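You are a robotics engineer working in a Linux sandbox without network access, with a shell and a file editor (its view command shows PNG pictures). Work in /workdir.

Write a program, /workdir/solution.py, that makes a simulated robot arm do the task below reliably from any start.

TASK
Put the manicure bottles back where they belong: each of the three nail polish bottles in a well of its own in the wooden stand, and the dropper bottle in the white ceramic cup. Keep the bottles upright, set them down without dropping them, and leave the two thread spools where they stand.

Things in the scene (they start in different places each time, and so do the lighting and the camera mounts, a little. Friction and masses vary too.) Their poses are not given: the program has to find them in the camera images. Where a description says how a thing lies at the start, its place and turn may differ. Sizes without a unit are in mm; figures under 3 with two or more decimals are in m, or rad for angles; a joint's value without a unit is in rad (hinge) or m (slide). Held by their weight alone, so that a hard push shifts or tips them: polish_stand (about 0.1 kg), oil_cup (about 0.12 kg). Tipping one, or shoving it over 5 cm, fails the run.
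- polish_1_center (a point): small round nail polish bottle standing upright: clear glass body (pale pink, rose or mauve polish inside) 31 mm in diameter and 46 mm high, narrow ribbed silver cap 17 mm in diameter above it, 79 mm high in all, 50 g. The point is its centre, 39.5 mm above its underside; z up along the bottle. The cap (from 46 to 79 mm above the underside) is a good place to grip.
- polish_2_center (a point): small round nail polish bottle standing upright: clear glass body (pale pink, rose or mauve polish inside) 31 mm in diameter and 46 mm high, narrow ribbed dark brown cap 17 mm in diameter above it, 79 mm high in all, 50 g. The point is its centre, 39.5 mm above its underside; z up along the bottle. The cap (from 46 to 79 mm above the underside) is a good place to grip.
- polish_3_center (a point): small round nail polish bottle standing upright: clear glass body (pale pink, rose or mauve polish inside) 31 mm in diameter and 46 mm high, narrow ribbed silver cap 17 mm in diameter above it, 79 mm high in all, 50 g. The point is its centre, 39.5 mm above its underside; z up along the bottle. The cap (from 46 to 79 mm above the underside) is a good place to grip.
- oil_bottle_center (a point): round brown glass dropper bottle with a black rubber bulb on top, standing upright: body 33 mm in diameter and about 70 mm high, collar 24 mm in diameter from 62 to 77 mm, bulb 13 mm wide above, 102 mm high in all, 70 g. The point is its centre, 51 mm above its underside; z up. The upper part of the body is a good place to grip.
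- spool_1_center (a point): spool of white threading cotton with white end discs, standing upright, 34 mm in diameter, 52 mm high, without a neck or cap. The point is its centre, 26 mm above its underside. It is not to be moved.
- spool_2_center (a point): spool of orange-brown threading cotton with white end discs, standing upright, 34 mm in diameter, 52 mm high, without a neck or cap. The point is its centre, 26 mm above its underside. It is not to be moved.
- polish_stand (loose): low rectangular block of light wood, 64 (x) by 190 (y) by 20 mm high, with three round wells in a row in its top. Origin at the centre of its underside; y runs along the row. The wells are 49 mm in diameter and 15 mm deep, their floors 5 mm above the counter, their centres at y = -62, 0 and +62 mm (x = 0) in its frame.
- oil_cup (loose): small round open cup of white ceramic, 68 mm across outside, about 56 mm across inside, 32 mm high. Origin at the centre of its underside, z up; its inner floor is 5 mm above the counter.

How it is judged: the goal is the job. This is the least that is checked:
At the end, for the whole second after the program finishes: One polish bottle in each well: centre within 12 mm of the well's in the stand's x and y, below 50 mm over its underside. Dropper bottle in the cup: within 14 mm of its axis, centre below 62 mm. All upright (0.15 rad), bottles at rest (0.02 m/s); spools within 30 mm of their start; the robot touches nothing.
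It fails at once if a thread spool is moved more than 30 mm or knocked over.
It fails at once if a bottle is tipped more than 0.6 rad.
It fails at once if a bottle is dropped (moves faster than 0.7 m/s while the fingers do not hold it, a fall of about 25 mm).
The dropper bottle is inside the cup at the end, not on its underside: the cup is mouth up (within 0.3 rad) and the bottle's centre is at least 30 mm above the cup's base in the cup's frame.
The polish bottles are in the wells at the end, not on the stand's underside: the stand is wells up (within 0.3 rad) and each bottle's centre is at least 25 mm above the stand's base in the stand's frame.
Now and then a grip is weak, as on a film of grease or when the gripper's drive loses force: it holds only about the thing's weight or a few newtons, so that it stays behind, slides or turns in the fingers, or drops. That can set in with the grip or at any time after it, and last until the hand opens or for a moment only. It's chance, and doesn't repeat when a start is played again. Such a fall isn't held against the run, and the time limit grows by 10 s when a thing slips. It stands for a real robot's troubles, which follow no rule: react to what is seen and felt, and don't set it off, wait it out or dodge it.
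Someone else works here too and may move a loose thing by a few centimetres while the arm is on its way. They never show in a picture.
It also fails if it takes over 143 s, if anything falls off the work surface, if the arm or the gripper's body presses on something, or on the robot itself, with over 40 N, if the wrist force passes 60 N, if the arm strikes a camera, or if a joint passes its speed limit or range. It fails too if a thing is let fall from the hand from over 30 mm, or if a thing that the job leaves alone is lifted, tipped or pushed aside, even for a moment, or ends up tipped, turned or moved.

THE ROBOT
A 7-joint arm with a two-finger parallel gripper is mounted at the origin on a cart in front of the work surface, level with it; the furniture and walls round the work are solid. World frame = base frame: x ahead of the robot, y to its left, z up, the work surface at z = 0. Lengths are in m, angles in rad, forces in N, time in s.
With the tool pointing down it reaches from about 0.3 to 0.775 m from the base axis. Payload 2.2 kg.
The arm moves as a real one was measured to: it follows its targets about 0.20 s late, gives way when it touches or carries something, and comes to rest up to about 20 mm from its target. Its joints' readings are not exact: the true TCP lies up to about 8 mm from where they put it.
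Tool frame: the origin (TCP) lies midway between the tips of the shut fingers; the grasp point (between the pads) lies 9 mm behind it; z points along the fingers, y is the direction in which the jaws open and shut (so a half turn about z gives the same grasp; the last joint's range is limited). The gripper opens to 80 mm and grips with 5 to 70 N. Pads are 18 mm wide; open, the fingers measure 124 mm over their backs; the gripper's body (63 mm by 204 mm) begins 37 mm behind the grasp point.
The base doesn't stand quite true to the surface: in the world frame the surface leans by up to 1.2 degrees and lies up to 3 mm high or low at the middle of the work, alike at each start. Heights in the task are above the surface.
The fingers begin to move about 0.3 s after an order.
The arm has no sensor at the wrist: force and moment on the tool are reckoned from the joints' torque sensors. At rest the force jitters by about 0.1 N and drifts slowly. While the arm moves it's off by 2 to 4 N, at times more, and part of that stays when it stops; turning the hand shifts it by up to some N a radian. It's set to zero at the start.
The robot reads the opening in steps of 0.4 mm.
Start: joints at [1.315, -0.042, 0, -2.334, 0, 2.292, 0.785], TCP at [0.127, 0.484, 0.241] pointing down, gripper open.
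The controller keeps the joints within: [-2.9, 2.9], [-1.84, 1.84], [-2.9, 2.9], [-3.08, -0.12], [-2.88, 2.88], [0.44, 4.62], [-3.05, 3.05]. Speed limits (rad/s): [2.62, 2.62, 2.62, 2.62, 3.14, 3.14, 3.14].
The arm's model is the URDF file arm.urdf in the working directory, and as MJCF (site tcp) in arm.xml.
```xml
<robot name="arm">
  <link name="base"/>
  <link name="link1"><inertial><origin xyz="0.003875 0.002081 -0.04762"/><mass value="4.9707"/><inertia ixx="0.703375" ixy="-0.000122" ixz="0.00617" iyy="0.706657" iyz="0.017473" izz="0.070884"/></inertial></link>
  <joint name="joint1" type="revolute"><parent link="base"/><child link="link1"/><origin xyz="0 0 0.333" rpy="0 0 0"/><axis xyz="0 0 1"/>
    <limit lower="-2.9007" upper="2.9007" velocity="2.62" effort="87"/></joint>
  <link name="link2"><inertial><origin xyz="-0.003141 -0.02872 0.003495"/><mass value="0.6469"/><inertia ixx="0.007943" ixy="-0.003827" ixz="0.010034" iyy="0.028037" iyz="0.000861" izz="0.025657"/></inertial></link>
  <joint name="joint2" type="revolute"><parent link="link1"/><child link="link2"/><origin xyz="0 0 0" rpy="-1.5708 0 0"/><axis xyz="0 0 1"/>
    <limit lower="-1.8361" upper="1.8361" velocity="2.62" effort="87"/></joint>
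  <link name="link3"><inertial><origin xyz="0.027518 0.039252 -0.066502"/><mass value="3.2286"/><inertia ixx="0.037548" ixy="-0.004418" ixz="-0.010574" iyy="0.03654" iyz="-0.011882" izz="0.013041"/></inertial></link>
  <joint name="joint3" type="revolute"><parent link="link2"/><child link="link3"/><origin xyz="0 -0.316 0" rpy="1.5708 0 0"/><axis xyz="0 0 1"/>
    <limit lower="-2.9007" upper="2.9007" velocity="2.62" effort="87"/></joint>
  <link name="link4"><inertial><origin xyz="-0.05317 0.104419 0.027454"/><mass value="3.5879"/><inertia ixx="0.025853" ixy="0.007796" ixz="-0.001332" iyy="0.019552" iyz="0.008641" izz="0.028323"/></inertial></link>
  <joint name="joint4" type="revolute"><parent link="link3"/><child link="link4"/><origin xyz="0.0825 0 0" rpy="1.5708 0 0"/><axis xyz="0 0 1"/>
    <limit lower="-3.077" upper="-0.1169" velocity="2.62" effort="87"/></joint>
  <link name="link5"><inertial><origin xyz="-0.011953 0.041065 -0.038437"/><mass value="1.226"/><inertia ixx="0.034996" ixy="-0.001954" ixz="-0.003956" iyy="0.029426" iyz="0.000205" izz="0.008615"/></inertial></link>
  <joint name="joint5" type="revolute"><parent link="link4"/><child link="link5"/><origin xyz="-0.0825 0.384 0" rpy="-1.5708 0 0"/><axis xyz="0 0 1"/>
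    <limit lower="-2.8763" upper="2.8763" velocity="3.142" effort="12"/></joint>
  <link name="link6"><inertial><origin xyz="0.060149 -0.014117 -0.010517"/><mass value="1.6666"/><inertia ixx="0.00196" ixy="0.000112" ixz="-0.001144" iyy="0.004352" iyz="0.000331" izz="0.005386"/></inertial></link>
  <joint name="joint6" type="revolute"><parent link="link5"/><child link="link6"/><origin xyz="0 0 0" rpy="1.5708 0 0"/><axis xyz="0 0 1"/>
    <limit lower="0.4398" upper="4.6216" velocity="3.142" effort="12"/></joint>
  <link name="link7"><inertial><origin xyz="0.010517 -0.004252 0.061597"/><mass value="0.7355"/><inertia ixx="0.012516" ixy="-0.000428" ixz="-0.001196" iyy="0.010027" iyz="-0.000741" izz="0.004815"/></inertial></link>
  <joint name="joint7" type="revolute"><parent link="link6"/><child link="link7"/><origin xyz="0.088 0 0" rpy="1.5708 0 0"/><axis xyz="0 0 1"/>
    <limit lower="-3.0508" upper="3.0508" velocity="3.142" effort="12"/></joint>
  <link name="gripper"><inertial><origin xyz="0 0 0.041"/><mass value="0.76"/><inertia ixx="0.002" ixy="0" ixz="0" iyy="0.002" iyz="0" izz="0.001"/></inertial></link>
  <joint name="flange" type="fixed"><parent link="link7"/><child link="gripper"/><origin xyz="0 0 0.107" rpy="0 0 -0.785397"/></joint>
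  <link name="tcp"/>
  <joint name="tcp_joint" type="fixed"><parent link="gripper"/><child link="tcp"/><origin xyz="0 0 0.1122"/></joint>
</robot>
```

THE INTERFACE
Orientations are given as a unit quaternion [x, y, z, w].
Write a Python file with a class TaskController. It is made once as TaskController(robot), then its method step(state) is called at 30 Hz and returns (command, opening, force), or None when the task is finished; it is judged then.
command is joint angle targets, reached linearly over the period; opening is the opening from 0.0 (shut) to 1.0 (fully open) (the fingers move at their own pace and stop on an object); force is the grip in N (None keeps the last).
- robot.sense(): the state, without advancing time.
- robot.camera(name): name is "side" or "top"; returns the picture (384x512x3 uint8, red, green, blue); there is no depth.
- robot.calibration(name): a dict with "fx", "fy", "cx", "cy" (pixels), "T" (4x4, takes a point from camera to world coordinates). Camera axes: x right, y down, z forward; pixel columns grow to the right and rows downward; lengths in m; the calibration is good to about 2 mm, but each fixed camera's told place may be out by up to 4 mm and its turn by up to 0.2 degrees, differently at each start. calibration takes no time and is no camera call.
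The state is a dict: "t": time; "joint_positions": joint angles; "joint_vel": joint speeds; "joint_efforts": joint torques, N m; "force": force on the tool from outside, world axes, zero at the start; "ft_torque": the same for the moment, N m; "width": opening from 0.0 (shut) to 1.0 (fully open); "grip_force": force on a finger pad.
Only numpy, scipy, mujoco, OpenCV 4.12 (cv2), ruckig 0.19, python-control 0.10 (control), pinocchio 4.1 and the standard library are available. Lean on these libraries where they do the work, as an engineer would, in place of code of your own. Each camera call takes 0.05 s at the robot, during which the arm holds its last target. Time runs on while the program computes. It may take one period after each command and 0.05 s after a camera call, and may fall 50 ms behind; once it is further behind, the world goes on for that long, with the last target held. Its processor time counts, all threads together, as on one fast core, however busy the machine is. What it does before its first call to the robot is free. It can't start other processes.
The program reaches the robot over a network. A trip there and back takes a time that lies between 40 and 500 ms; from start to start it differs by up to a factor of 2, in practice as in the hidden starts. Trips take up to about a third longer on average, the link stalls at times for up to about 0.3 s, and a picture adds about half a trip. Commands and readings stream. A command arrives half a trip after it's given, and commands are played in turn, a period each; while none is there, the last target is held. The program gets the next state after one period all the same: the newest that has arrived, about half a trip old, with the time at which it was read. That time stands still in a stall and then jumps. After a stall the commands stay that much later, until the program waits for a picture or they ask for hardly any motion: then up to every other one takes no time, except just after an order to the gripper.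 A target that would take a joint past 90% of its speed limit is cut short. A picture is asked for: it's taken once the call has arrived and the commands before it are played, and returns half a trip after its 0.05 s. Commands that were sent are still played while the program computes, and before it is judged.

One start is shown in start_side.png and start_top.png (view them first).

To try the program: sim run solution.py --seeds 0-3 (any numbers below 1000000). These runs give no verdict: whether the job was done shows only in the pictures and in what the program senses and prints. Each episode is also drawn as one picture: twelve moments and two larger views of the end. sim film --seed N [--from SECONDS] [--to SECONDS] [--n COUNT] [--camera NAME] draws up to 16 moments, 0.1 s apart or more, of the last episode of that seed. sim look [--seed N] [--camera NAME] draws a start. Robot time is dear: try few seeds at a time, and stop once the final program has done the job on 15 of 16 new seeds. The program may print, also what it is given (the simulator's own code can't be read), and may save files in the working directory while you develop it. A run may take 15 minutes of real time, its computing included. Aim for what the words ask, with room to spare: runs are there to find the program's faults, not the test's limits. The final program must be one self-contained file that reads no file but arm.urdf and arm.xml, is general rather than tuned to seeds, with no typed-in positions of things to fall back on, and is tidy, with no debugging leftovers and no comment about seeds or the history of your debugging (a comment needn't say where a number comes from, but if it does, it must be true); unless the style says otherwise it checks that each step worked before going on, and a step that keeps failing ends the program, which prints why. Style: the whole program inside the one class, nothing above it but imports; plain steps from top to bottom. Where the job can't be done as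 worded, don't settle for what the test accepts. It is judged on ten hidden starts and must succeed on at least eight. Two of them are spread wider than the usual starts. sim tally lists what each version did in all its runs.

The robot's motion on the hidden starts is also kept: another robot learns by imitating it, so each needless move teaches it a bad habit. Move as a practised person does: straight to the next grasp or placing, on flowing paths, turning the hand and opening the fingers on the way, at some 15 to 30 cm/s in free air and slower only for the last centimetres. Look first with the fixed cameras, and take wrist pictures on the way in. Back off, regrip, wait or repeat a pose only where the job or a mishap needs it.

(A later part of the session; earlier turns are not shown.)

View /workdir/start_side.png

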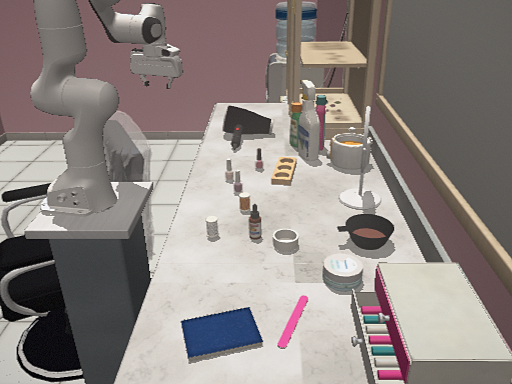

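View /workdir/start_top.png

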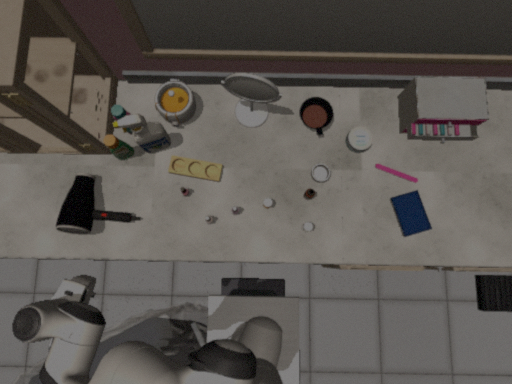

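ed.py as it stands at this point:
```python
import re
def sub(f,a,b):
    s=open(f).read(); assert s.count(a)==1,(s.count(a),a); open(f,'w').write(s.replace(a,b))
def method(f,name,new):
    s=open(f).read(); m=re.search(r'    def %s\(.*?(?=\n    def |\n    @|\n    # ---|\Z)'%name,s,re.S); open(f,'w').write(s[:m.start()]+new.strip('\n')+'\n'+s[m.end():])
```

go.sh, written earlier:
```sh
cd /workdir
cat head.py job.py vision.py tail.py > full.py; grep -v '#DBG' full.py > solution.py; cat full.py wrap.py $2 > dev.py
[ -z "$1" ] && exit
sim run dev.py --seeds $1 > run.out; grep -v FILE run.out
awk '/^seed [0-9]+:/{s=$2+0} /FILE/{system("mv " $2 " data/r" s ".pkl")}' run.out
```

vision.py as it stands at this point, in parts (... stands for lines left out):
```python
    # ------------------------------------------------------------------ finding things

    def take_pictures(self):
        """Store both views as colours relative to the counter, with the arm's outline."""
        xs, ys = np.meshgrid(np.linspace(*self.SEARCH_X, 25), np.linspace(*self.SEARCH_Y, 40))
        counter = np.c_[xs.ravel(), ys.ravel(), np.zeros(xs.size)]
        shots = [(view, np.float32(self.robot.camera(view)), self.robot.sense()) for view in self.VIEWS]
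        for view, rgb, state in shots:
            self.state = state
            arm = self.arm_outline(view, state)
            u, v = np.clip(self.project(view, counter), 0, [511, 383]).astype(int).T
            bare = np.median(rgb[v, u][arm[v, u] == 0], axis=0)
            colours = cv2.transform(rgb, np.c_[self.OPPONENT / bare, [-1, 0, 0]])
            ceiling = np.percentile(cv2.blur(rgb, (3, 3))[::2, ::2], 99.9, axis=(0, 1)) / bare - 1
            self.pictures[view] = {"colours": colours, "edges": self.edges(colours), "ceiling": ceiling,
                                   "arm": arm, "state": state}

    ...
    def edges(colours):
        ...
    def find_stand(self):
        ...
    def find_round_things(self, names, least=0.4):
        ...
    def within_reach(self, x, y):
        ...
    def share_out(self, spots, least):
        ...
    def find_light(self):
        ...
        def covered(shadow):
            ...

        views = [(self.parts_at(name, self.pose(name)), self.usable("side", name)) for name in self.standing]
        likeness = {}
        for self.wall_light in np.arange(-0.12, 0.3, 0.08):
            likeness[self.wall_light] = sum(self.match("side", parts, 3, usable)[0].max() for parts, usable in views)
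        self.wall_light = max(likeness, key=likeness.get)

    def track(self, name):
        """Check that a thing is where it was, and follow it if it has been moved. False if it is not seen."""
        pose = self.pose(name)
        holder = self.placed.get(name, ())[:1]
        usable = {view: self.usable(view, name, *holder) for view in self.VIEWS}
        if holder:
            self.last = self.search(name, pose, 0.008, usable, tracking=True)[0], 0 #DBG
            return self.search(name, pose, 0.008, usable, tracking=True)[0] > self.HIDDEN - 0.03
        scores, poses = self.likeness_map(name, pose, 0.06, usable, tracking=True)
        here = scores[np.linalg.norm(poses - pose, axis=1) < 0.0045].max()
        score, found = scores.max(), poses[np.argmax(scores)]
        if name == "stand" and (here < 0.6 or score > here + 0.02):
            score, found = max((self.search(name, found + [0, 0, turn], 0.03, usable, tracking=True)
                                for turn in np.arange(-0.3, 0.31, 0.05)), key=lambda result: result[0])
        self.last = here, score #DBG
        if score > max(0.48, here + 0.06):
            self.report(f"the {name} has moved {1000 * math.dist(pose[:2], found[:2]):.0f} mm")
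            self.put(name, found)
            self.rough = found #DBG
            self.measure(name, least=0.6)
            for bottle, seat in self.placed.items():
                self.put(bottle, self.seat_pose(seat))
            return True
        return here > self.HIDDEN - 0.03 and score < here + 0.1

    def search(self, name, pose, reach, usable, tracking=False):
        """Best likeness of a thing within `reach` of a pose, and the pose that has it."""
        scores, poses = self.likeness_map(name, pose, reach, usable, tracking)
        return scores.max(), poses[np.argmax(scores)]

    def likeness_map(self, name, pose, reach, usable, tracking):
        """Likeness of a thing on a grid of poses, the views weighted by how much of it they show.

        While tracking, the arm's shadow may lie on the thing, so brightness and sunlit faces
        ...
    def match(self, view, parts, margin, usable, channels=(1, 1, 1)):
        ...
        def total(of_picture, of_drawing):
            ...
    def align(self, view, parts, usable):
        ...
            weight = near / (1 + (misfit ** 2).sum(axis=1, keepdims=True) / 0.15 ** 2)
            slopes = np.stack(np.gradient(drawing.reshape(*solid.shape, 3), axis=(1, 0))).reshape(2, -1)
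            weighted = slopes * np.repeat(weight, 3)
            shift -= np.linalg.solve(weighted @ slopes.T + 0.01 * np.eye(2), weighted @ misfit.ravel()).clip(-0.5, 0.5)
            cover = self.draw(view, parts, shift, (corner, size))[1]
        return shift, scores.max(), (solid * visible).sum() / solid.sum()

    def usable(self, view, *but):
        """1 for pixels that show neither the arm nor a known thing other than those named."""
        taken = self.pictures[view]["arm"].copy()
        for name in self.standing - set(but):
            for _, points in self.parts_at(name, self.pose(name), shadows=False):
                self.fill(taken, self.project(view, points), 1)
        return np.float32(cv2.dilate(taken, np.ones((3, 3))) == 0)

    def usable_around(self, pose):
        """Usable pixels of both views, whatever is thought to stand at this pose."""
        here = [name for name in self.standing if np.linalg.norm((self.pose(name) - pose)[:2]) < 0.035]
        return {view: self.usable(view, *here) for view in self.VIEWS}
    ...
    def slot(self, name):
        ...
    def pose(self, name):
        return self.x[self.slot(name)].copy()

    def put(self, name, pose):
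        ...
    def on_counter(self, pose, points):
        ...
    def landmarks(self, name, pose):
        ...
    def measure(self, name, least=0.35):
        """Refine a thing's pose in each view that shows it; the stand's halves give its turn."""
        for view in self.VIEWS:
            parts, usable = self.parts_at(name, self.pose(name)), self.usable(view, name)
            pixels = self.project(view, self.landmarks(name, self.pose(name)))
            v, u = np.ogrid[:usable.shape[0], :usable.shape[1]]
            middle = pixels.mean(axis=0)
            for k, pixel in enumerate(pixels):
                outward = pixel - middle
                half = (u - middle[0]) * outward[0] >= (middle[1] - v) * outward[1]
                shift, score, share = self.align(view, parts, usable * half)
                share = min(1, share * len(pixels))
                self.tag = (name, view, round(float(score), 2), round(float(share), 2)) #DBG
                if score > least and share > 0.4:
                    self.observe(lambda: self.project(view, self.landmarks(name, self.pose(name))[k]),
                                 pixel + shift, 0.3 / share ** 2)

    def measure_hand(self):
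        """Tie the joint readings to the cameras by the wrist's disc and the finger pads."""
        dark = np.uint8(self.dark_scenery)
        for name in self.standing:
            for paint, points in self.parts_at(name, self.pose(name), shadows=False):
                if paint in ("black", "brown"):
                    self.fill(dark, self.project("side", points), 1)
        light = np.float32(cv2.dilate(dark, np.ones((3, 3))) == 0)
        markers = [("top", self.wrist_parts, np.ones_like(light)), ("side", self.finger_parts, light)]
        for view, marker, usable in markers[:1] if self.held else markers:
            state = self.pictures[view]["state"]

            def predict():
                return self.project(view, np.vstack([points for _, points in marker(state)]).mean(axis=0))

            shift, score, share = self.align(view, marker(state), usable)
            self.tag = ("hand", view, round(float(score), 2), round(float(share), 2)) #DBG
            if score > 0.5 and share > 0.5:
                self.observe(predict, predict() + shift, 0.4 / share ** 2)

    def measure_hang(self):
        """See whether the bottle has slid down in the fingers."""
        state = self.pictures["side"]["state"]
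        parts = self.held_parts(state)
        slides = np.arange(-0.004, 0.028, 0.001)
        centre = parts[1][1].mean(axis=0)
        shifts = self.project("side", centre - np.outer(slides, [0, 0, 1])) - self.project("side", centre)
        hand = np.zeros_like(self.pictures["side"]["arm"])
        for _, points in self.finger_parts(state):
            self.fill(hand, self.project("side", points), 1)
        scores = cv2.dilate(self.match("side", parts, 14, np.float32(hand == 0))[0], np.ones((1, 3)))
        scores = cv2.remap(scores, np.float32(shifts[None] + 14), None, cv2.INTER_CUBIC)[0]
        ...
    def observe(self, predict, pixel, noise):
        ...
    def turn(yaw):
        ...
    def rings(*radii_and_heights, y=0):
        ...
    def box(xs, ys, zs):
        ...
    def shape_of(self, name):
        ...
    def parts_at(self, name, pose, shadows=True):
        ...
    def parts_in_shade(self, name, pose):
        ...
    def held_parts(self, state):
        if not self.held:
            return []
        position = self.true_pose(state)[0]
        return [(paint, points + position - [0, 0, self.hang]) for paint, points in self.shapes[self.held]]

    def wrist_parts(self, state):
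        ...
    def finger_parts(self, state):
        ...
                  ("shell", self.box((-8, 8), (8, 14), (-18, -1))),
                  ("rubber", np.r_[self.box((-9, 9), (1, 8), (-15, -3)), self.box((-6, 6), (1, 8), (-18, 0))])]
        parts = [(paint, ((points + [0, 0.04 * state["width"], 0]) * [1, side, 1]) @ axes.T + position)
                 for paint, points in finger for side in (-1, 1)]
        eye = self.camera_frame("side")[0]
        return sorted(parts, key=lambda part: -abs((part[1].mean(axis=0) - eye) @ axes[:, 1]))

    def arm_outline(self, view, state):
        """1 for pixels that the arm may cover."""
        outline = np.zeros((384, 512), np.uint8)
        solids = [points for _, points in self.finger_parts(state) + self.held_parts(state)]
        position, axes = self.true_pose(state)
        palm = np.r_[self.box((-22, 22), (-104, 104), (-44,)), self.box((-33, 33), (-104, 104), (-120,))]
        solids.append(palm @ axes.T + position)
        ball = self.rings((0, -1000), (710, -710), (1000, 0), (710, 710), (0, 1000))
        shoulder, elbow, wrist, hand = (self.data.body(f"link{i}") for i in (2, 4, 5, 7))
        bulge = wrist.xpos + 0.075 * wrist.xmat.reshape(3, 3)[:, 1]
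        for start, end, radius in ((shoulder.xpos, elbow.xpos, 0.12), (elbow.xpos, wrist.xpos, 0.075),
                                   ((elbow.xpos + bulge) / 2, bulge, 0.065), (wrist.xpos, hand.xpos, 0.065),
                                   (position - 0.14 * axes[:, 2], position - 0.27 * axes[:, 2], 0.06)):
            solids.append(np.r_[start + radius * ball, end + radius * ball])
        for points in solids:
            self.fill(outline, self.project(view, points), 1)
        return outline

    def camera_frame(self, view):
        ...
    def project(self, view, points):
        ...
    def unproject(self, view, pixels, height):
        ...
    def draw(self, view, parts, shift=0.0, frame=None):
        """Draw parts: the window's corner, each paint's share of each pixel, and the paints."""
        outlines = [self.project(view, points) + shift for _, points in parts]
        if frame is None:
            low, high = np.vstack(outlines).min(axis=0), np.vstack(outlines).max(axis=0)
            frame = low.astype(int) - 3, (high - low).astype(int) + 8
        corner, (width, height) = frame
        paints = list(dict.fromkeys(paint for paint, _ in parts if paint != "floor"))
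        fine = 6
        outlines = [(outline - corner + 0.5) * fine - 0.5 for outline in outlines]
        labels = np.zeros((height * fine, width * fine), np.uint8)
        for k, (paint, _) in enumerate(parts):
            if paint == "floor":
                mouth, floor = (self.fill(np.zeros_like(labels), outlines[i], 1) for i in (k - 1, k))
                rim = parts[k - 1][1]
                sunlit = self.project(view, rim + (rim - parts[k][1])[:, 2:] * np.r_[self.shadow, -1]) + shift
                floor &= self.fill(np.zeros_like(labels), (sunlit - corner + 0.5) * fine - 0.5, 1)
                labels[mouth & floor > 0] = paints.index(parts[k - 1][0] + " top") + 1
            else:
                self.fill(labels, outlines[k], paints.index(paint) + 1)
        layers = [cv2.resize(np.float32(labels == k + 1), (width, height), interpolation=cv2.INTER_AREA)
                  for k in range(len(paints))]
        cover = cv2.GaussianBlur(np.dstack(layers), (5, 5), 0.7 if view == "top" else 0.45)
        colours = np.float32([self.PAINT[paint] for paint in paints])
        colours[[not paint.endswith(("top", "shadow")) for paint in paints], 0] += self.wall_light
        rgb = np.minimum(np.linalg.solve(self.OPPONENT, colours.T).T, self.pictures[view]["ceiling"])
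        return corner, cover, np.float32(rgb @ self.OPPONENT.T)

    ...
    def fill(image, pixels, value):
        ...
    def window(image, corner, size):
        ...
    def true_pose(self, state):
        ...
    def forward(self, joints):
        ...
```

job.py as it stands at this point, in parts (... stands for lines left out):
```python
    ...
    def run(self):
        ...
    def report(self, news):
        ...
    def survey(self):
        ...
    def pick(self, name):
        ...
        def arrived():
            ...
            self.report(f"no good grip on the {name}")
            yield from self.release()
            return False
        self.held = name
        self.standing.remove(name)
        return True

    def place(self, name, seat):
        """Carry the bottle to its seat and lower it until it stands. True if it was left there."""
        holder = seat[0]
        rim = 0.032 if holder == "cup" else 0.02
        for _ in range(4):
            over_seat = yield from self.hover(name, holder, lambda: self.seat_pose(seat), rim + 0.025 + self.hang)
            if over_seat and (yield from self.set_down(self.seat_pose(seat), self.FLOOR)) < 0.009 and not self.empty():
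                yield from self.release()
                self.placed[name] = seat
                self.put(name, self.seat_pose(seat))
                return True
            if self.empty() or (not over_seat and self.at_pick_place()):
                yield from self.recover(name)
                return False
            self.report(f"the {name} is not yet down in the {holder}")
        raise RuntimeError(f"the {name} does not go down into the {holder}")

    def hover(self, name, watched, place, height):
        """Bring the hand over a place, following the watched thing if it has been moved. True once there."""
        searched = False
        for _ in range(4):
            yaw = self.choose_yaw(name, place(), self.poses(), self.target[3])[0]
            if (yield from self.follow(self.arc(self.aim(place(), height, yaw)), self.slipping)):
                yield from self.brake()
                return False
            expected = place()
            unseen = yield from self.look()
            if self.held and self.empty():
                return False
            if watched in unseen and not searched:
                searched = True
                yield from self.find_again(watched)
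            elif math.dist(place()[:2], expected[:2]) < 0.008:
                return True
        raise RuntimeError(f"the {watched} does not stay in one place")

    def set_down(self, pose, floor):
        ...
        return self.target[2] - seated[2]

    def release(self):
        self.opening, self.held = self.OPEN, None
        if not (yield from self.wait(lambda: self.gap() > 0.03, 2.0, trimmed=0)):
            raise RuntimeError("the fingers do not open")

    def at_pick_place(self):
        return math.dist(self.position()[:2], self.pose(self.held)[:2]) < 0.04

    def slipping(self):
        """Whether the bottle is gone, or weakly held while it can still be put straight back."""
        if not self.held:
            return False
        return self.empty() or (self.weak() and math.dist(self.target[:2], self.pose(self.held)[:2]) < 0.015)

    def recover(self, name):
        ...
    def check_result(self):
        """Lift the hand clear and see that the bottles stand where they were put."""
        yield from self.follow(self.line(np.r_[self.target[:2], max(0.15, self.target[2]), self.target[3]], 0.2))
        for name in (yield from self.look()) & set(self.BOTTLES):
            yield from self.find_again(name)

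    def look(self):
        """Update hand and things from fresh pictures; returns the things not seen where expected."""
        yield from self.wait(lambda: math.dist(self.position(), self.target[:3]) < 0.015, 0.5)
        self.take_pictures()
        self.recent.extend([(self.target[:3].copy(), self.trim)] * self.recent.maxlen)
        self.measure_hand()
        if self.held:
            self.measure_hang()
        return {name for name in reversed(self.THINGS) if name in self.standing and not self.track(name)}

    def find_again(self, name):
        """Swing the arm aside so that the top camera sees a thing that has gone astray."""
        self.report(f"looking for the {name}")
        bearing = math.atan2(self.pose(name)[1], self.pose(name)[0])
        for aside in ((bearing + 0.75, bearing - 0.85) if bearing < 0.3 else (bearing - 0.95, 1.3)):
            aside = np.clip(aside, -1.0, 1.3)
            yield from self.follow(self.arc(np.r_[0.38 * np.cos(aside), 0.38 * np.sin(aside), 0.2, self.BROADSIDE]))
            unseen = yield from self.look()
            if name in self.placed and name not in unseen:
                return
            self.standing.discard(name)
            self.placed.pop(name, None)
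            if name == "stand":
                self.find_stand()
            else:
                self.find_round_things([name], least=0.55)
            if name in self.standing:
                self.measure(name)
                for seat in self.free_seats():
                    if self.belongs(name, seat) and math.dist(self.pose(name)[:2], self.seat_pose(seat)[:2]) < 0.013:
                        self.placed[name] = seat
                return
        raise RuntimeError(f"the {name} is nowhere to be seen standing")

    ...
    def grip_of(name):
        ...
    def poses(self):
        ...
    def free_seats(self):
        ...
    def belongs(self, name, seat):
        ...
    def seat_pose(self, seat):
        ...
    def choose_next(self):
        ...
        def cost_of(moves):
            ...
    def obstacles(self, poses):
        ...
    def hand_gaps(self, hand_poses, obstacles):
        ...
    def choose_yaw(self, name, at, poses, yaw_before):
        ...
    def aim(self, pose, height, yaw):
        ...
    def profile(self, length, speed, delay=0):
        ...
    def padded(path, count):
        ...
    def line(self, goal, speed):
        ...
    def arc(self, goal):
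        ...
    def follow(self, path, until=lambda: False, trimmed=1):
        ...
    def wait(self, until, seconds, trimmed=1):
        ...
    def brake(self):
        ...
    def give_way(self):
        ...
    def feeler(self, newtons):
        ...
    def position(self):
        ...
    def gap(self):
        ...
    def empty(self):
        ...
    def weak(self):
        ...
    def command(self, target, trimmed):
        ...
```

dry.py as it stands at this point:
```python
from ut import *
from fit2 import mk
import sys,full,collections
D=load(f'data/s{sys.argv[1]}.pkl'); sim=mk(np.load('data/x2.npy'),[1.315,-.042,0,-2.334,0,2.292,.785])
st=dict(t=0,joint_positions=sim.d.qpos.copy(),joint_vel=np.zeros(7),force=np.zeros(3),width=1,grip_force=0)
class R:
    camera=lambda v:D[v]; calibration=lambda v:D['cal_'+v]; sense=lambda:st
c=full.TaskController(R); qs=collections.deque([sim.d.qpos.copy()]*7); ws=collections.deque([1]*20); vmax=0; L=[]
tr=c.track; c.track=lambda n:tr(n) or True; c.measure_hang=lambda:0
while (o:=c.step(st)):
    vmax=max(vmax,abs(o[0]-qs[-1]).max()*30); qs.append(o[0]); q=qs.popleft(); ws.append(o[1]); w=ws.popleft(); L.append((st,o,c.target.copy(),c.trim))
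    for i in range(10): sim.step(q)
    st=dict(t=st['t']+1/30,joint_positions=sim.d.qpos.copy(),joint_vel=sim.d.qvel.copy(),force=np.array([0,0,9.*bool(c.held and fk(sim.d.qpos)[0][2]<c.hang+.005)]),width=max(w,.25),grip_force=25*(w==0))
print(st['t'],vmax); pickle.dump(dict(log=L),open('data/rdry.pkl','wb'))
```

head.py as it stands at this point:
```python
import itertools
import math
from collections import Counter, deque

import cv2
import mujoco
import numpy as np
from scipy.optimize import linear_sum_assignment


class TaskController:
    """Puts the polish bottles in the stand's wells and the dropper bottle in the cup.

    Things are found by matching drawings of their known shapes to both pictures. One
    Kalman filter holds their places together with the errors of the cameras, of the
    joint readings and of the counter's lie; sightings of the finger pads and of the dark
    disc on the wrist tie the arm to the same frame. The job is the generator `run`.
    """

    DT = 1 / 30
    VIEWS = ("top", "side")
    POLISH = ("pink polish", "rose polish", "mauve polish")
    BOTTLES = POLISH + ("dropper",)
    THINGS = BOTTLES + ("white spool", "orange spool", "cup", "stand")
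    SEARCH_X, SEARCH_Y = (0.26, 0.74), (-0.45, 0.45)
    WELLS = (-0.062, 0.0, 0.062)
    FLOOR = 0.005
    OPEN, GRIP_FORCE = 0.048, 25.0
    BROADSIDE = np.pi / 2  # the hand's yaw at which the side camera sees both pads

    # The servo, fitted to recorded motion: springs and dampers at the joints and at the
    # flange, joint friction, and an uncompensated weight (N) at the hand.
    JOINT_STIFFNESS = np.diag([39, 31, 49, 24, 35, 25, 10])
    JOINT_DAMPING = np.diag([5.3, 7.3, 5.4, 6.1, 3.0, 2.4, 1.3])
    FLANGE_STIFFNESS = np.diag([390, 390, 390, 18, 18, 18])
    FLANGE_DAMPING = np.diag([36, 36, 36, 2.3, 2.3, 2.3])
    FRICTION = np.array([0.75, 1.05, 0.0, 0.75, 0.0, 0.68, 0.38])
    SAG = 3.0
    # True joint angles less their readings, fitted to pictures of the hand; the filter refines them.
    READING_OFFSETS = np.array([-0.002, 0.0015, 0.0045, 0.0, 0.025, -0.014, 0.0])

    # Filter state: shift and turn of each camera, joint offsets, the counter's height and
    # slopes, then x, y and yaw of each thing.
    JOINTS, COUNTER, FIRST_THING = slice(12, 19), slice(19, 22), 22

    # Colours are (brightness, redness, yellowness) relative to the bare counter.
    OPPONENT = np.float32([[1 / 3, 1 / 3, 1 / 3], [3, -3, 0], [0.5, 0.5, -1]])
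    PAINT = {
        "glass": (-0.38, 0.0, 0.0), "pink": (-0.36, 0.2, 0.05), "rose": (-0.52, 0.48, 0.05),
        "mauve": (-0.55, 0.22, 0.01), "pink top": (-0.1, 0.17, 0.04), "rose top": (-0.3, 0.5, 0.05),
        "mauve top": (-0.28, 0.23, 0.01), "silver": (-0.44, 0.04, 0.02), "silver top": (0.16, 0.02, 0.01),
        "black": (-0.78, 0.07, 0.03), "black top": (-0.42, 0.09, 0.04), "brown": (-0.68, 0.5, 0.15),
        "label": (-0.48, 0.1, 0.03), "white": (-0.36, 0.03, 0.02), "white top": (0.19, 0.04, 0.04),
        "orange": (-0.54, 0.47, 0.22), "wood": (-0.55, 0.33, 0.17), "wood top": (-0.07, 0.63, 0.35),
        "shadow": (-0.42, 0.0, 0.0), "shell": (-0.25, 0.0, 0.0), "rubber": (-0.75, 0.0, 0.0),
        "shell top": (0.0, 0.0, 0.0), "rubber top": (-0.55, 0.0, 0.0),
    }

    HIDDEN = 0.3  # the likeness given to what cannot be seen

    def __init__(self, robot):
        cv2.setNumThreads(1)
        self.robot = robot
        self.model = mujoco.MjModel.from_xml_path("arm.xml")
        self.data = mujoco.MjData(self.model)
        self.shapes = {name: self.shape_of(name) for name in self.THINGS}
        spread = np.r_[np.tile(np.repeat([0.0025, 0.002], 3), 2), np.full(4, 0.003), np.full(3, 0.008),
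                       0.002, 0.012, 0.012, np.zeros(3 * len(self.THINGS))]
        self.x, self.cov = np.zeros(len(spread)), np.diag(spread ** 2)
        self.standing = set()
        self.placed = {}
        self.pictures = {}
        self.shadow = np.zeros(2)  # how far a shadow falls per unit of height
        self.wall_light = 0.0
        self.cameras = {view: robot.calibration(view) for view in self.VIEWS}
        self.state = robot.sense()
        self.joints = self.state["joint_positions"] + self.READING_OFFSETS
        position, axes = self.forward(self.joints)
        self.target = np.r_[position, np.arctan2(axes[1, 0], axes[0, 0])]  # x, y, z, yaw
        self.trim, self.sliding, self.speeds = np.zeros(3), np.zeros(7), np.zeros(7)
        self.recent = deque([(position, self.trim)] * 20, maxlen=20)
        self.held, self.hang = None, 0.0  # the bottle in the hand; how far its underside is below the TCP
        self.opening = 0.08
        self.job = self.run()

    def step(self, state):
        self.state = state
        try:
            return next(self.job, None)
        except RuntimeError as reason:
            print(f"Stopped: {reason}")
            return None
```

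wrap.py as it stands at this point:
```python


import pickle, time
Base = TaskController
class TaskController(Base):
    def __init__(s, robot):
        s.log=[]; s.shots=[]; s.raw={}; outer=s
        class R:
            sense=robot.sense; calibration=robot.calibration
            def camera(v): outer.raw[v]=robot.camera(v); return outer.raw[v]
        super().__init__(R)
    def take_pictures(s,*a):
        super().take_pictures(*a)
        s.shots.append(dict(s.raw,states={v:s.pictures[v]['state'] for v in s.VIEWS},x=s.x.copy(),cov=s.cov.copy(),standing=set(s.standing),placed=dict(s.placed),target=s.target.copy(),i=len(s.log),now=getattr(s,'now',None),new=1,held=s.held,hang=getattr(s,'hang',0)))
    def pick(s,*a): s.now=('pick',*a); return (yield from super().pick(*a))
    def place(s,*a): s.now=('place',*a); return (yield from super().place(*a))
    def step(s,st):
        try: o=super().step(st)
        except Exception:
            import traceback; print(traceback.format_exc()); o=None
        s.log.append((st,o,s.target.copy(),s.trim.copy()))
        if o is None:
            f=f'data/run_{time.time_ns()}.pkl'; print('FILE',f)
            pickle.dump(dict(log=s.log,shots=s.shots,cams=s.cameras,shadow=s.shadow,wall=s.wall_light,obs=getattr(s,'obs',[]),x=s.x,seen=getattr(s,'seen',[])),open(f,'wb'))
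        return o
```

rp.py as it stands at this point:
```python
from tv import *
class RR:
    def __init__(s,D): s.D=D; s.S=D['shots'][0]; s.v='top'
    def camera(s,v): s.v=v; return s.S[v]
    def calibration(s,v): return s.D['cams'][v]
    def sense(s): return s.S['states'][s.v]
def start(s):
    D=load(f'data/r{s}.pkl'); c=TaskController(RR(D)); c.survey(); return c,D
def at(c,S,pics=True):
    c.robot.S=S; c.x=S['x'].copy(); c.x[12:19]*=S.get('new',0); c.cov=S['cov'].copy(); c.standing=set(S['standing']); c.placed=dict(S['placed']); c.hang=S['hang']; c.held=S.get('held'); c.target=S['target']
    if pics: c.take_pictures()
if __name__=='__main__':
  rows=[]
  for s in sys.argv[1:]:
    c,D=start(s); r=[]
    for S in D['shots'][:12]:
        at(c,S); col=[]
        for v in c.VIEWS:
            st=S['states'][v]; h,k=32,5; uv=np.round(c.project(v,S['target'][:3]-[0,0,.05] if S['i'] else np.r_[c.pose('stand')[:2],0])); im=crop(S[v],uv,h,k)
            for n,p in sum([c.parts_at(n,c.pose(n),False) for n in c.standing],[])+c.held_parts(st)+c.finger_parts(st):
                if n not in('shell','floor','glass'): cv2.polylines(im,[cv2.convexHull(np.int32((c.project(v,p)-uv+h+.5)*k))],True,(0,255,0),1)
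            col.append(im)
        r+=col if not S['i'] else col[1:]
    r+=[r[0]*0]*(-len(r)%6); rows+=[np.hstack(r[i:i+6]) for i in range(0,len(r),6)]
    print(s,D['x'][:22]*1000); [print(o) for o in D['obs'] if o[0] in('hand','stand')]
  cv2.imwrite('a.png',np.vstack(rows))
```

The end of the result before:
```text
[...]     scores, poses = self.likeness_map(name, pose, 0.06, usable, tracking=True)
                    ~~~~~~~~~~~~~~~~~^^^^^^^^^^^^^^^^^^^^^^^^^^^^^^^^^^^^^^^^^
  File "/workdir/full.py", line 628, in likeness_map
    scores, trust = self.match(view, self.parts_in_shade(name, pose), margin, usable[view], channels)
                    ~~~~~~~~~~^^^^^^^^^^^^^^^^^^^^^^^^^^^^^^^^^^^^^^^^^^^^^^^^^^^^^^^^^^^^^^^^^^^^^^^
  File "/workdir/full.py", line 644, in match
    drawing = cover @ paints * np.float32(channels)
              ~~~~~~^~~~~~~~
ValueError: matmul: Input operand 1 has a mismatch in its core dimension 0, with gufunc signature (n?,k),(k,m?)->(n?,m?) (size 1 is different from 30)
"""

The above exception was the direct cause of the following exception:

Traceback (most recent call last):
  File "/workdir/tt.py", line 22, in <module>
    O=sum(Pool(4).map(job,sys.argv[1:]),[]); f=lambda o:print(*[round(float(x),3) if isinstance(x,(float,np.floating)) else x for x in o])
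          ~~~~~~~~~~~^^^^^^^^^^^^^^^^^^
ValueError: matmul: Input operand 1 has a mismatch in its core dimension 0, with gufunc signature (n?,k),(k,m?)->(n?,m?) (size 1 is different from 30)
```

```bash
cd /workdir; python - <<'E'
from ed import *
sub('vision.py','cover = cv2.GaussianBlur(np.dstack(layers), (5, 5), 0.7 if view == "top" else 0.45)','cover = np.dstack([cv2.GaussianBlur(layer, (5, 5), 0.7 if view == "top" else 0.45) for layer in layers])')
E
bash go.sh; OMP_NUM_THREADS=1 python tt.py 2 3 4 5
```

```text
placed [0.3848 0.4522 0.6341 0.666  0.7423 0.8011 0.8406]
absent [-0.0423  0.0365  0.085   0.1347  0.2178  0.2698  0.665 ]
still 164
still 2 3 pink polish False True 0.02 0.161 0.61
still 2 4 pink polish True True 0.02 0.19 0.788
still 4 7 cup True True 0.0 0.475 0.475
moved True 96 unseen 2 [array([0.0017, 0.0027, 0.0043, 0.0058]), array([0.0023, 0.0034, 0.0049, 0.0079])]
moved 3 3 cup True True 0.005 0.005 0.046 0.566
moved 3 3 cup True True 0.004 0.004 0.181 0.603
moved 3 3 cup True True 0.004 0.004 -0.014 0.568
moved 3 5 cup True True 0.004 0.004 0.134 0.596
moved 4 0 pink polish True True 0.004 0.004 0.493 0.822
moved 4 0 pink polish True True 0.005 0.005 0.081 0.823
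moved 4 0 pink polish True True 0.006 0.006 0.359 0.819
moved 4 0 pink polish True True 0.006 0.006 0.129 0.809
moved 4 5 cup True False 0.025 0.025 0.221 0.461
moved 4 5 cup True False 0.022 0.022 0.267 0.476
moved 4 5 cup True True 0.006 0.006 0.195 0.485
moved 4 7 cup True True 0.072 0.072 0.198 0.507
moved 4 7 cup True True 0.075 0.075 -0.044 0.55
moved 4 7 cup True True 0.074 0.074 0.282 0.555
moved 4 7 cup True True 0.074 0.074 0.281 0.544
moved False 138 unseen 1 [array([0.0004, 0.0008, 0.0014, 0.0017]), array([0.001 , 0.0015, 0.0019, 0.0023])]
```

```bash
cd /workdir; python - <<'E'
from ed import *
f='vision.py'
sub(f,'def take_pictures(self):\n        """Store both views as','def take_pictures(self, views=VIEWS):\n        """Store fresh pictures as')
sub(f,'self.robot.sense()) for view in self.VIEWS]\n','self.robot.sense()) for view in views]\n        self.pictures = {}\n')
method(f,'track','''
    def track(self, name):
        """Check that a thing is where it was, and follow it if it has been moved. False if in doubt."""
        pose = self.pose(name)
        holder = self.placed.get(name, ())[:1]
        usable = {view: self.usable(view, name, *holder) for view in self.pictures}
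        if holder:
            self.last = self.search(name, pose, 0.008, usable, tracking=True)[0], 0 #DBG
            return self.search(name, pose, 0.008, usable, tracking=True)[0] > self.HIDDEN - 0.03
        scores, poses = self.likeness_map(name, pose, 0.054, usable, tracking=True)
        here = scores[np.linalg.norm(poses - pose, axis=1) < 0.0045].max()
        score, found = scores.max(), poses[np.argmax(scores)]
        if name == "stand" and (here < 0.6 or score > here + 0.02):
            score, found = max((self.search(name, found + [0, 0, turn], 0.03, usable, tracking=True)
                                for turn in np.arange(-0.3, 0.31, 0.05)), key=lambda result: result[0])
        self.last = here, score #DBG
        if here > self.HIDDEN - 0.03 and score < max(0.42, here + 0.06):
            return True
        if "top" not in self.pictures:
            self.take_pictures()
            return self.track(name)
        if score < 0.6:
            return False
        self.report(f"the {name} has moved {1000 * math.dist(pose[:2], found[:2]):.0f} mm")
        self.put(name, found)
        self.rough = found #DBG
        self.measure(name, least=0.6)
        return True
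''')
sub(f,'''        for view in self.VIEWS:
            parts, usable =''','''        for view in self.pictures:
            parts, usable =''')
sub(f,'''        return self.x[self.slot(name)].copy()''','''        return self.seat_pose(self.placed[name]) if name in self.placed else self.x[self.slot(name)].copy()''')
method(f,'measure_hand','''
    def measure_hand(self):
        """Tie the joint readings to the cameras by the wrist's disc and by the pads or the held bottle."""
        if "top" in self.pictures:
            self.measure_marker("top", self.wrist_parts, np.ones(self.dark_scenery.shape, np.float32), 0.4)
        if self.held:
            fingers = self.outline("side", self.finger_parts(self.pictures["side"]["state"]))
            self.measure_hang(np.float32(fingers == 0))
            # The bottle may slide in the fingers, so its row in the picture says nothing of the hand.
            self.measure_marker("side", self.held_parts, np.float32(fingers == 0), np.array([0.6, 100]))
        else:
            dark = self.outline("side", [part for name in self.standing for part in self.parts_at(name, self.pose(name))
                                         if part[0] in ("black", "brown")])
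            light = cv2.dilate(dark | self.dark_scenery, np.ones((3, 3))) == 0
            self.measure_marker("side", self.finger_parts, np.float32(light), 0.4)

    def measure_marker(self, view, marker, usable, noise):
        state = self.pictures[view]["state"]

        def predict():
            return self.project(view, np.vstack([points for _, points in marker(state)]).mean(axis=0))

        shift, score, share = self.align(view, marker(state), usable)
        self.tag = ("hand", view, round(float(score), 2), round(float(share), 2)) #DBG
        if score > 0.5 and share > 0.5:
            self.observe(predict, predict() + shift, noise / share ** 2)
''')
method(f,'measure_hang','''
    def measure_hang(self, usable):
        """See whether the bottle has slid down in the fingers."""
        parts = self.held_parts(self.pictures["side"]["state"])
        slides = np.arange(-0.004, 0.028, 0.001)
        centre = parts[0][1].mean(axis=0)
        shifts = self.project("side", centre - np.outer(slides, [0, 0, 1])) - self.project("side", centre)
        scores = cv2.dilate(self.match("side", parts, 14, usable)[0], np.ones((1, 3)))
        scores = cv2.remap(scores, np.float32(shifts[None] + 14), None, cv2.INTER_CUBIC)[0]
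        print("hang", round(slides[np.argmax(scores)] * 1000), scores.max().round(2)) #DBG
        if scores.max() > max(0.35, scores[slides < 0.0025].max() + 0.05):
            self.hang += slides[np.argmax(scores)]
            self.report(f"the {self.held} has slid {1000 * slides[np.argmax(scores)]:.0f} mm in the fingers")
''')
sub(f,'''        return [(paint, points + position - [0, 0, self.hang]) for paint, points in self.shapes[self.held]]''','''        return [(paint, points + position - [0, 0, self.hang]) for paint, points in self.shapes[self.held]
                if paint != "glass"]''')
method(f,'usable','''
    def usable(self, view, *but):
        """1 for pixels that show neither the arm nor a known thing other than those named."""
        others = [part for name in self.standing - set(but) for part in self.parts_at(name, self.pose(name), False)]
        taken = self.pictures[view]["arm"] | self.outline(view, others)
        return np.float32(cv2.dilate(taken, np.ones((3, 3))) == 0)
''')
sub(f,'''    def arm_outline(''','''    def outline(self, view, parts):
        image = np.zeros((384, 512), np.uint8)
        for _, points in parts:
            self.fill(image, self.project(view, points), 1)
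        return image

    def arm_outline(''')
sub(f,'''        outline = np.zeros((384, 512), np.uint8)
        solids = [points for _, points in self.finger_parts(state) + self.held_parts(state)]''','''        parts = self.finger_parts(state) + self.held_parts(state)''')
sub(f,'solids.append(palm @ axes.T + position)','parts.append(("shell", palm @ axes.T + position))')
sub(f,'''solids.append(np.r_[start + radius * ball, end + radius * ball])
        for points in solids:
            self.fill(outline, self.project(view, points), 1)
        return outline''','''parts.append(("shell", np.r_[start + radius * ball, end + radius * ball]))
        return self.outline(view, parts)''')
f='job.py'
method(f,'look','''
    def look(self, views=VIEWS):
        """Update hand and things from fresh pictures; returns the things not seen where expected."""
        self.take_pictures(views)
        self.recent.extend([(self.target[:3].copy(), self.trim)] * self.recent.maxlen)
        self.measure_hand()
        unseen = {name for name in reversed(self.THINGS) if name in self.standing and not self.track(name)}
        self.state = self.robot.sense()
        if unseen: print("unseen", unseen) #DBG
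        return unseen
''')
sub(f,'for name in (yield from self.look()) & set(self.BOTTLES)','for name in sorted(self.look() & set(self.BOTTLES))')
sub(f,'''            expected = place()
            unseen = yield from self.look()''','''            expected = place()
            unseen = self.look(("side",) if self.held or self.placed else self.VIEWS)''')
sub(f,'unseen = yield from self.look()','unseen = self.look()')
method(f,'place','''
    def place(self, name, seat):
        """Carry the bottle to its seat and lower it until it stands. True if it was left there."""
        holder = seat[0]
        clearance = 0.057 if holder == "cup" else 0.045
        for _ in range(2):
            if not (yield from self.hover(name, holder, lambda: self.seat_pose(seat), clearance)):
                break
            stopped_short = yield from self.set_down(self.seat_pose(seat), self.FLOOR)
            if self.empty():
                break
            if stopped_short < 0.008:
                yield from self.release()
                self.placed[name] = seat
                self.standing.add(name)
                return True
            self.report(f"the {name} stopped {1000 * stopped_short:.0f} mm above the floor of the {holder}")
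        else:
            yield from self.follow(self.arc(self.aim(self.pose(name), 0.03 + self.hang, self.yaw_for(name, self.pose(name)))))
            yield from self.put_back(name)
            yield from self.find_again(holder)
            return False
        self.report(f"the {name} slipped")
        yield from self.put_back(name)
        return False
''')
sub(f,'''            yaw = self.choose_yaw(name, place(), self.poses(), self.target[3])[0]
            if (yield from self.follow(self.arc(self.aim(place(), height, yaw)), self.slipping)):''','''            goal = self.aim(place(), height + self.hang, self.yaw_for(name, place()))
            if (yield from self.follow(self.arc(goal), self.slipping)):''')
sub(f,'self.opening, self.held = self.OPEN, None','self.opening, self.held, self.hang = self.OPEN, None, 0.0')
sub(f,'''    def at_pick_place(self):
        return math.dist(self.position()[:2], self.pose(self.held)[:2]) < 0.04

''','')
method(f,'recover','''
    def put_back(self, name):
        """Stand the bottle where it came from or, if it has left the fingers, see where it has gone."""
        near_start = math.dist(self.last_held_at[:2], self.pose(name)[:2]) < 0.03
        if not self.empty():
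            yield from self.set_down(self.pose(name), 0.0)
        yield from self.release()
        self.standing.add(name)
        if not near_start:
            self.put(name, np.r_[self.last_held_at[:2], 0])
            yield from self.find_again(name)
''')
sub(f,'    def aim(','''    def yaw_for(self, name, at):
        return self.choose_yaw(name, at, self.poses(), self.target[3])[0]

    def aim(''')
sub('head.py','''        self.state = state
''','''        self.state = state
        if self.held and not self.empty():
            self.last_held_at = self.position()
''')
sub('head.py','        self.opening = 0.08\n','        self.last_held_at = position\n        self.opening = 0.08\n')
sub('wrap.py','for v in s.VIEWS}','for v in s.pictures}')
sub('rp.py',"return s.S['states'][s.v]","return s.S['states'].get(s.v,s.S['states']['side'])")
sub('rp.py',"if pics: c.take_pictures()","if pics: c.take_pictures(tuple(S['states']))")
E
bash go.sh; sed -i 's/c.measure_hang=lambda:0/c.measure_hang=lambda u:0/' dry.py; OMP_NUM_THREADS=1 python -m cProfile -s tottime dry.py 5 | head -45 && bash go.sh 3-6
```

```text
mauve polish grip 20.0 25 [-0.5  0.2 -1.1] -0.1
touch 20.0 [-1.5  0.4 -0.3]
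 10.6 s: the mauve polish is in the stand
rose polish grip 20.0 25 [ 0.7 -1.2 -2.6] -0.1
touch 20.0 [-2.   0.5 -0.3]
 18.5 s: the rose polish is in the stand
dropper grip 20.0 25 [ 1.8 -0.7 -2.4] -0.1
touch 20.0 [-0.6  0.  -3. ]
 25.9 s: the dropper is in the cup
pink polish grip 20.0 25 [ 1.1 -1.4 -2. ] -0.1
touch 20.0 [-1.2  0.9 -1.2]
 33.1 s: the pink polish is in the stand
 34.0 s: done
34.00000000000063 4.878587136009335
         2410494 function calls (2389293 primitive calls) in 10.216 seconds

   Ordered by: internal time

   ncalls  tottime  percall  cumtime  percall filename:lineno(function)
     8802    2.338    0.000    2.338    0.000 {matchTemplate}
     1020    0.402    0.000    0.631    0.001 full.py:457(command)
    28300    0.370    0.000    0.838    0.000 full.py:926(project)
    33091    0.327    0.000    0.327    0.000 {Rodrigues}
     1358    0.295    0.000    1.157    0.001 full.py:936(draw)
    98/95    0.294    0.003    0.310    0.003 {built-in method _imp.create_dynamic}
      996    0.285    0.000    0.285    0.000 {method 'read' of '_io.BufferedReader' objects}
    21626    0.256    0.000    0.459    0.000 full.py:731(on_counter)
     1155    0.232    0.000    3.986    0.003 full.py:650(match)
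    38171    0.224    0.000    0.224    0.000 {method 'reduce' of 'numpy.ufunc' objects}
    28728    0.205    0.000    0.478    0.000 full.py:922(camera_frame)
    10826    0.171    0.000    0.234    0.000 _index_tricks_impl.py:344(__getitem__)
    93469    0.134    0.000    0.134    0.000 {built-in method numpy.array}
    27126    0.131    0.000    0.426    0.000 full.py:964(fill)
    10200    0.123    0.000    0.259    0.000 fitsim.py:9(step)
    98/68    0.120    0.001    0.660    0.010 {built-in method _imp.exec_dynamic}
     3954    0.119    0.000    0.625    0.000 full.py:859(parts_at)
    23686    0.119    0.000    0.161    0.000 full.py:818(turn)
      499    0.118    0.000    0.118    0.000 {built-in method marshal.loads}
     1174    0.115    0.000    0.252    0.000 full.py:504(edges)
        4    0.112    0.028    0.112    0.028 {built-in method _pickle.load}
      901    0.107    0.000    4.575    0.005 full.py:626(likeness_map)
     5046    0.105    0.000    0.205    0.000 _linalg.py:382(solve)
     2060    0.101    0.000    0.418    0.000 full.py:984(inverse)
     3523    0.100    0.000    0.100    0.000 {warpAffine}
    33361    0.097    0.000    0.182    0.000 _linalg.py:2623(norm)
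seed 3: ran (41.6 s, 2.66 s of it while the program computed)
  peaks (forces smoothed over 0.04 s; joint_speed as a share of its limit): {'wrist_N': 8.43, 'joint_speed': 0.47}; upsets: ['polish_1 was moved 25 mm at 21.2 s']
  printed:
    rose polish grip 16.2 25.0 [ 0.2  0.5 -0.7] -0.1
    hang 4 0.7
    touch 16.2 [-0.6  0.4 -2.2]
     12.3 s: the rose polish is in the stand
    dropper grip 22.7 24.8 [ 3.1  0.7 -0.7] -0.1
    hang -1 0.71
    touch 22.7 [-0.2  0.2 -0.4]
     19.9 s: the dropper is in the cup
     22.5 s: the pink polish has moved 24 mm
    mauve polish grip 17.0 17.5 [ 0.4  0.5 -0.5] -0.1
    hang 2 0.51
    touch 16.6 [-0.8  1.4 -0.2]
     28.8 s: the mauve polish is in the stand
    pink polish grip 16.6 25.0 [-0.1  0.4  0.1] -0.1
    hang 1 0.52
    touch 16.6 [-1.2  1.6 -0.3]
     38.7 s: the pink polish is in the stand
     40.2 s: done
seed 4: ran (65.81 s, 4.63 s of it while the program computed)
  peaks (forces smoothed over 0.04 s; joint_speed as a share of its limit): {'wrist_N': 34.66, 'joint_speed': 0.47}
  printed:
      6.5 s: the fingers met something above the pink polish
      7.3 s: looking for the pink polish
    dropper grip 22.7 24.9 [ 0.4  0.2 -1. ] 0.0
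    hang 0 0.7
    touch 22.7 [-0.4  1.4  0.4]
     18.1 s: the dropper is in the cup
    rose polish grip 16.2 24.9 [ 2.  -0.4 -0.9] -0.5
    hang 1 0.75
    touch 16.2 [-0.5  1.3 -0.8]
     26.3 s: the rose polish is in the stand
     29.6 s: the fingers met something above the pink polish
     30.3 s: looking for the pink polish
    mauve polish grip 16.6 25.0 [-0.6  1.1 -0.4] 0.0
    hang 1 0.56
    touch 16.6 [0.7 0.  0.7]
     41.4 s: the mauve polish is in the stand
     44.5 s: the fingers met something above the pink polish
     45.0 s: looking for the pink polish
     52.5 s: the fingers met something above the pink polish
     53.2 s: looking for the pink polish
     60.3 s: the fingers met something above the pink polish
     61.0 s: looking for the pink polish
    Stopped: five tries did not get the pink polish into the stand
seed 5: ran (41.83 s, 3.43 s of it while the program computed)
  peaks (forces smoothed over 0.04 s; joint_speed as a share of its limit): {'wrist_N': 7.43, 'joint_speed': 0.41}
  printed:
    mauve polish grip 16.6 25.0 [ 0.4  1.  -0.1] -0.1
    hang 1 0.68
    touch 16.6 [-0.9 -0.6 -3.9]
     15.0 s: the mauve polish is in the stand
    rose polish grip 16.2 24.9 [ 1.4 -0.3 -1.1] -0.1
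    hang 1 0.67
    touch 16.2 [-0.9  1.2 -0.9]
     23.3 s: the rose polish is in the stand
    dropper grip 22.7 25.1 [ 2.2 -0.7 -1.2] -0.1
    hang 0 0.67
    touch 22.7 [-0.6  0.9  0.4]
     30.8 s: the dropper is in the cup
    pink polish grip 16.6 24.9 [ 1.5 -0.8 -1.2] -0.1
    hang -1 0.46
    touch 16.6 [-1.3  1.2 -1.4]
     39.0 s: the pink polish is in the stand
     40.5 s: done
seed 6: ran (38.22 s, 2.94 s of it while the program computed)
  peaks (forces smoothed over 0.04 s; joint_speed as a share of its limit): {'wrist_N': 8.16, 'joint_speed': 0.44}
  printed:
    rose polish grip 16.2 25.0 [-0.1  0.3 -0.3] -0.1
    hang 1 0.85
    touch 16.2 [-0.3  0.9  0.2]
     12.4 s: the rose polish is in the stand
    mauve polish grip 16.6 25.0 [ 1.7  0.1 -0.5] -0.1
    hang 2 0.58
    touch 16.6 [-1.2  1.2  0.1]
     19.9 s: the mauve polish is in the stand
    pink polish grip 16.6 25.0 [ 1.6 -0.9 -1.8] -0.1
    hang 1 0.4
    touch 16.6 [ 0.8  1.4 -0.3]
     28.0 s: the pink polish is in the stand
    dropper grip 22.7 24.8 [ 2.8 -0.1 -0.9] -0.1
    hang -1 0.7
    touch 22.7 [-1.2  1.  -0. ]
     35.3 s: the dropper is in the cup
     36.9 s: done
seed 3 drawn, picture: /workdir/pics/film_31_3.png
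seed 4 drawn, picture: /workdir/pics/film_31_4.png
seed 5 drawn, picture: /workdir/pics/film_31_5.png
seed 6 drawn, picture: /workdir/pics/film_31_6.png
4 run
```

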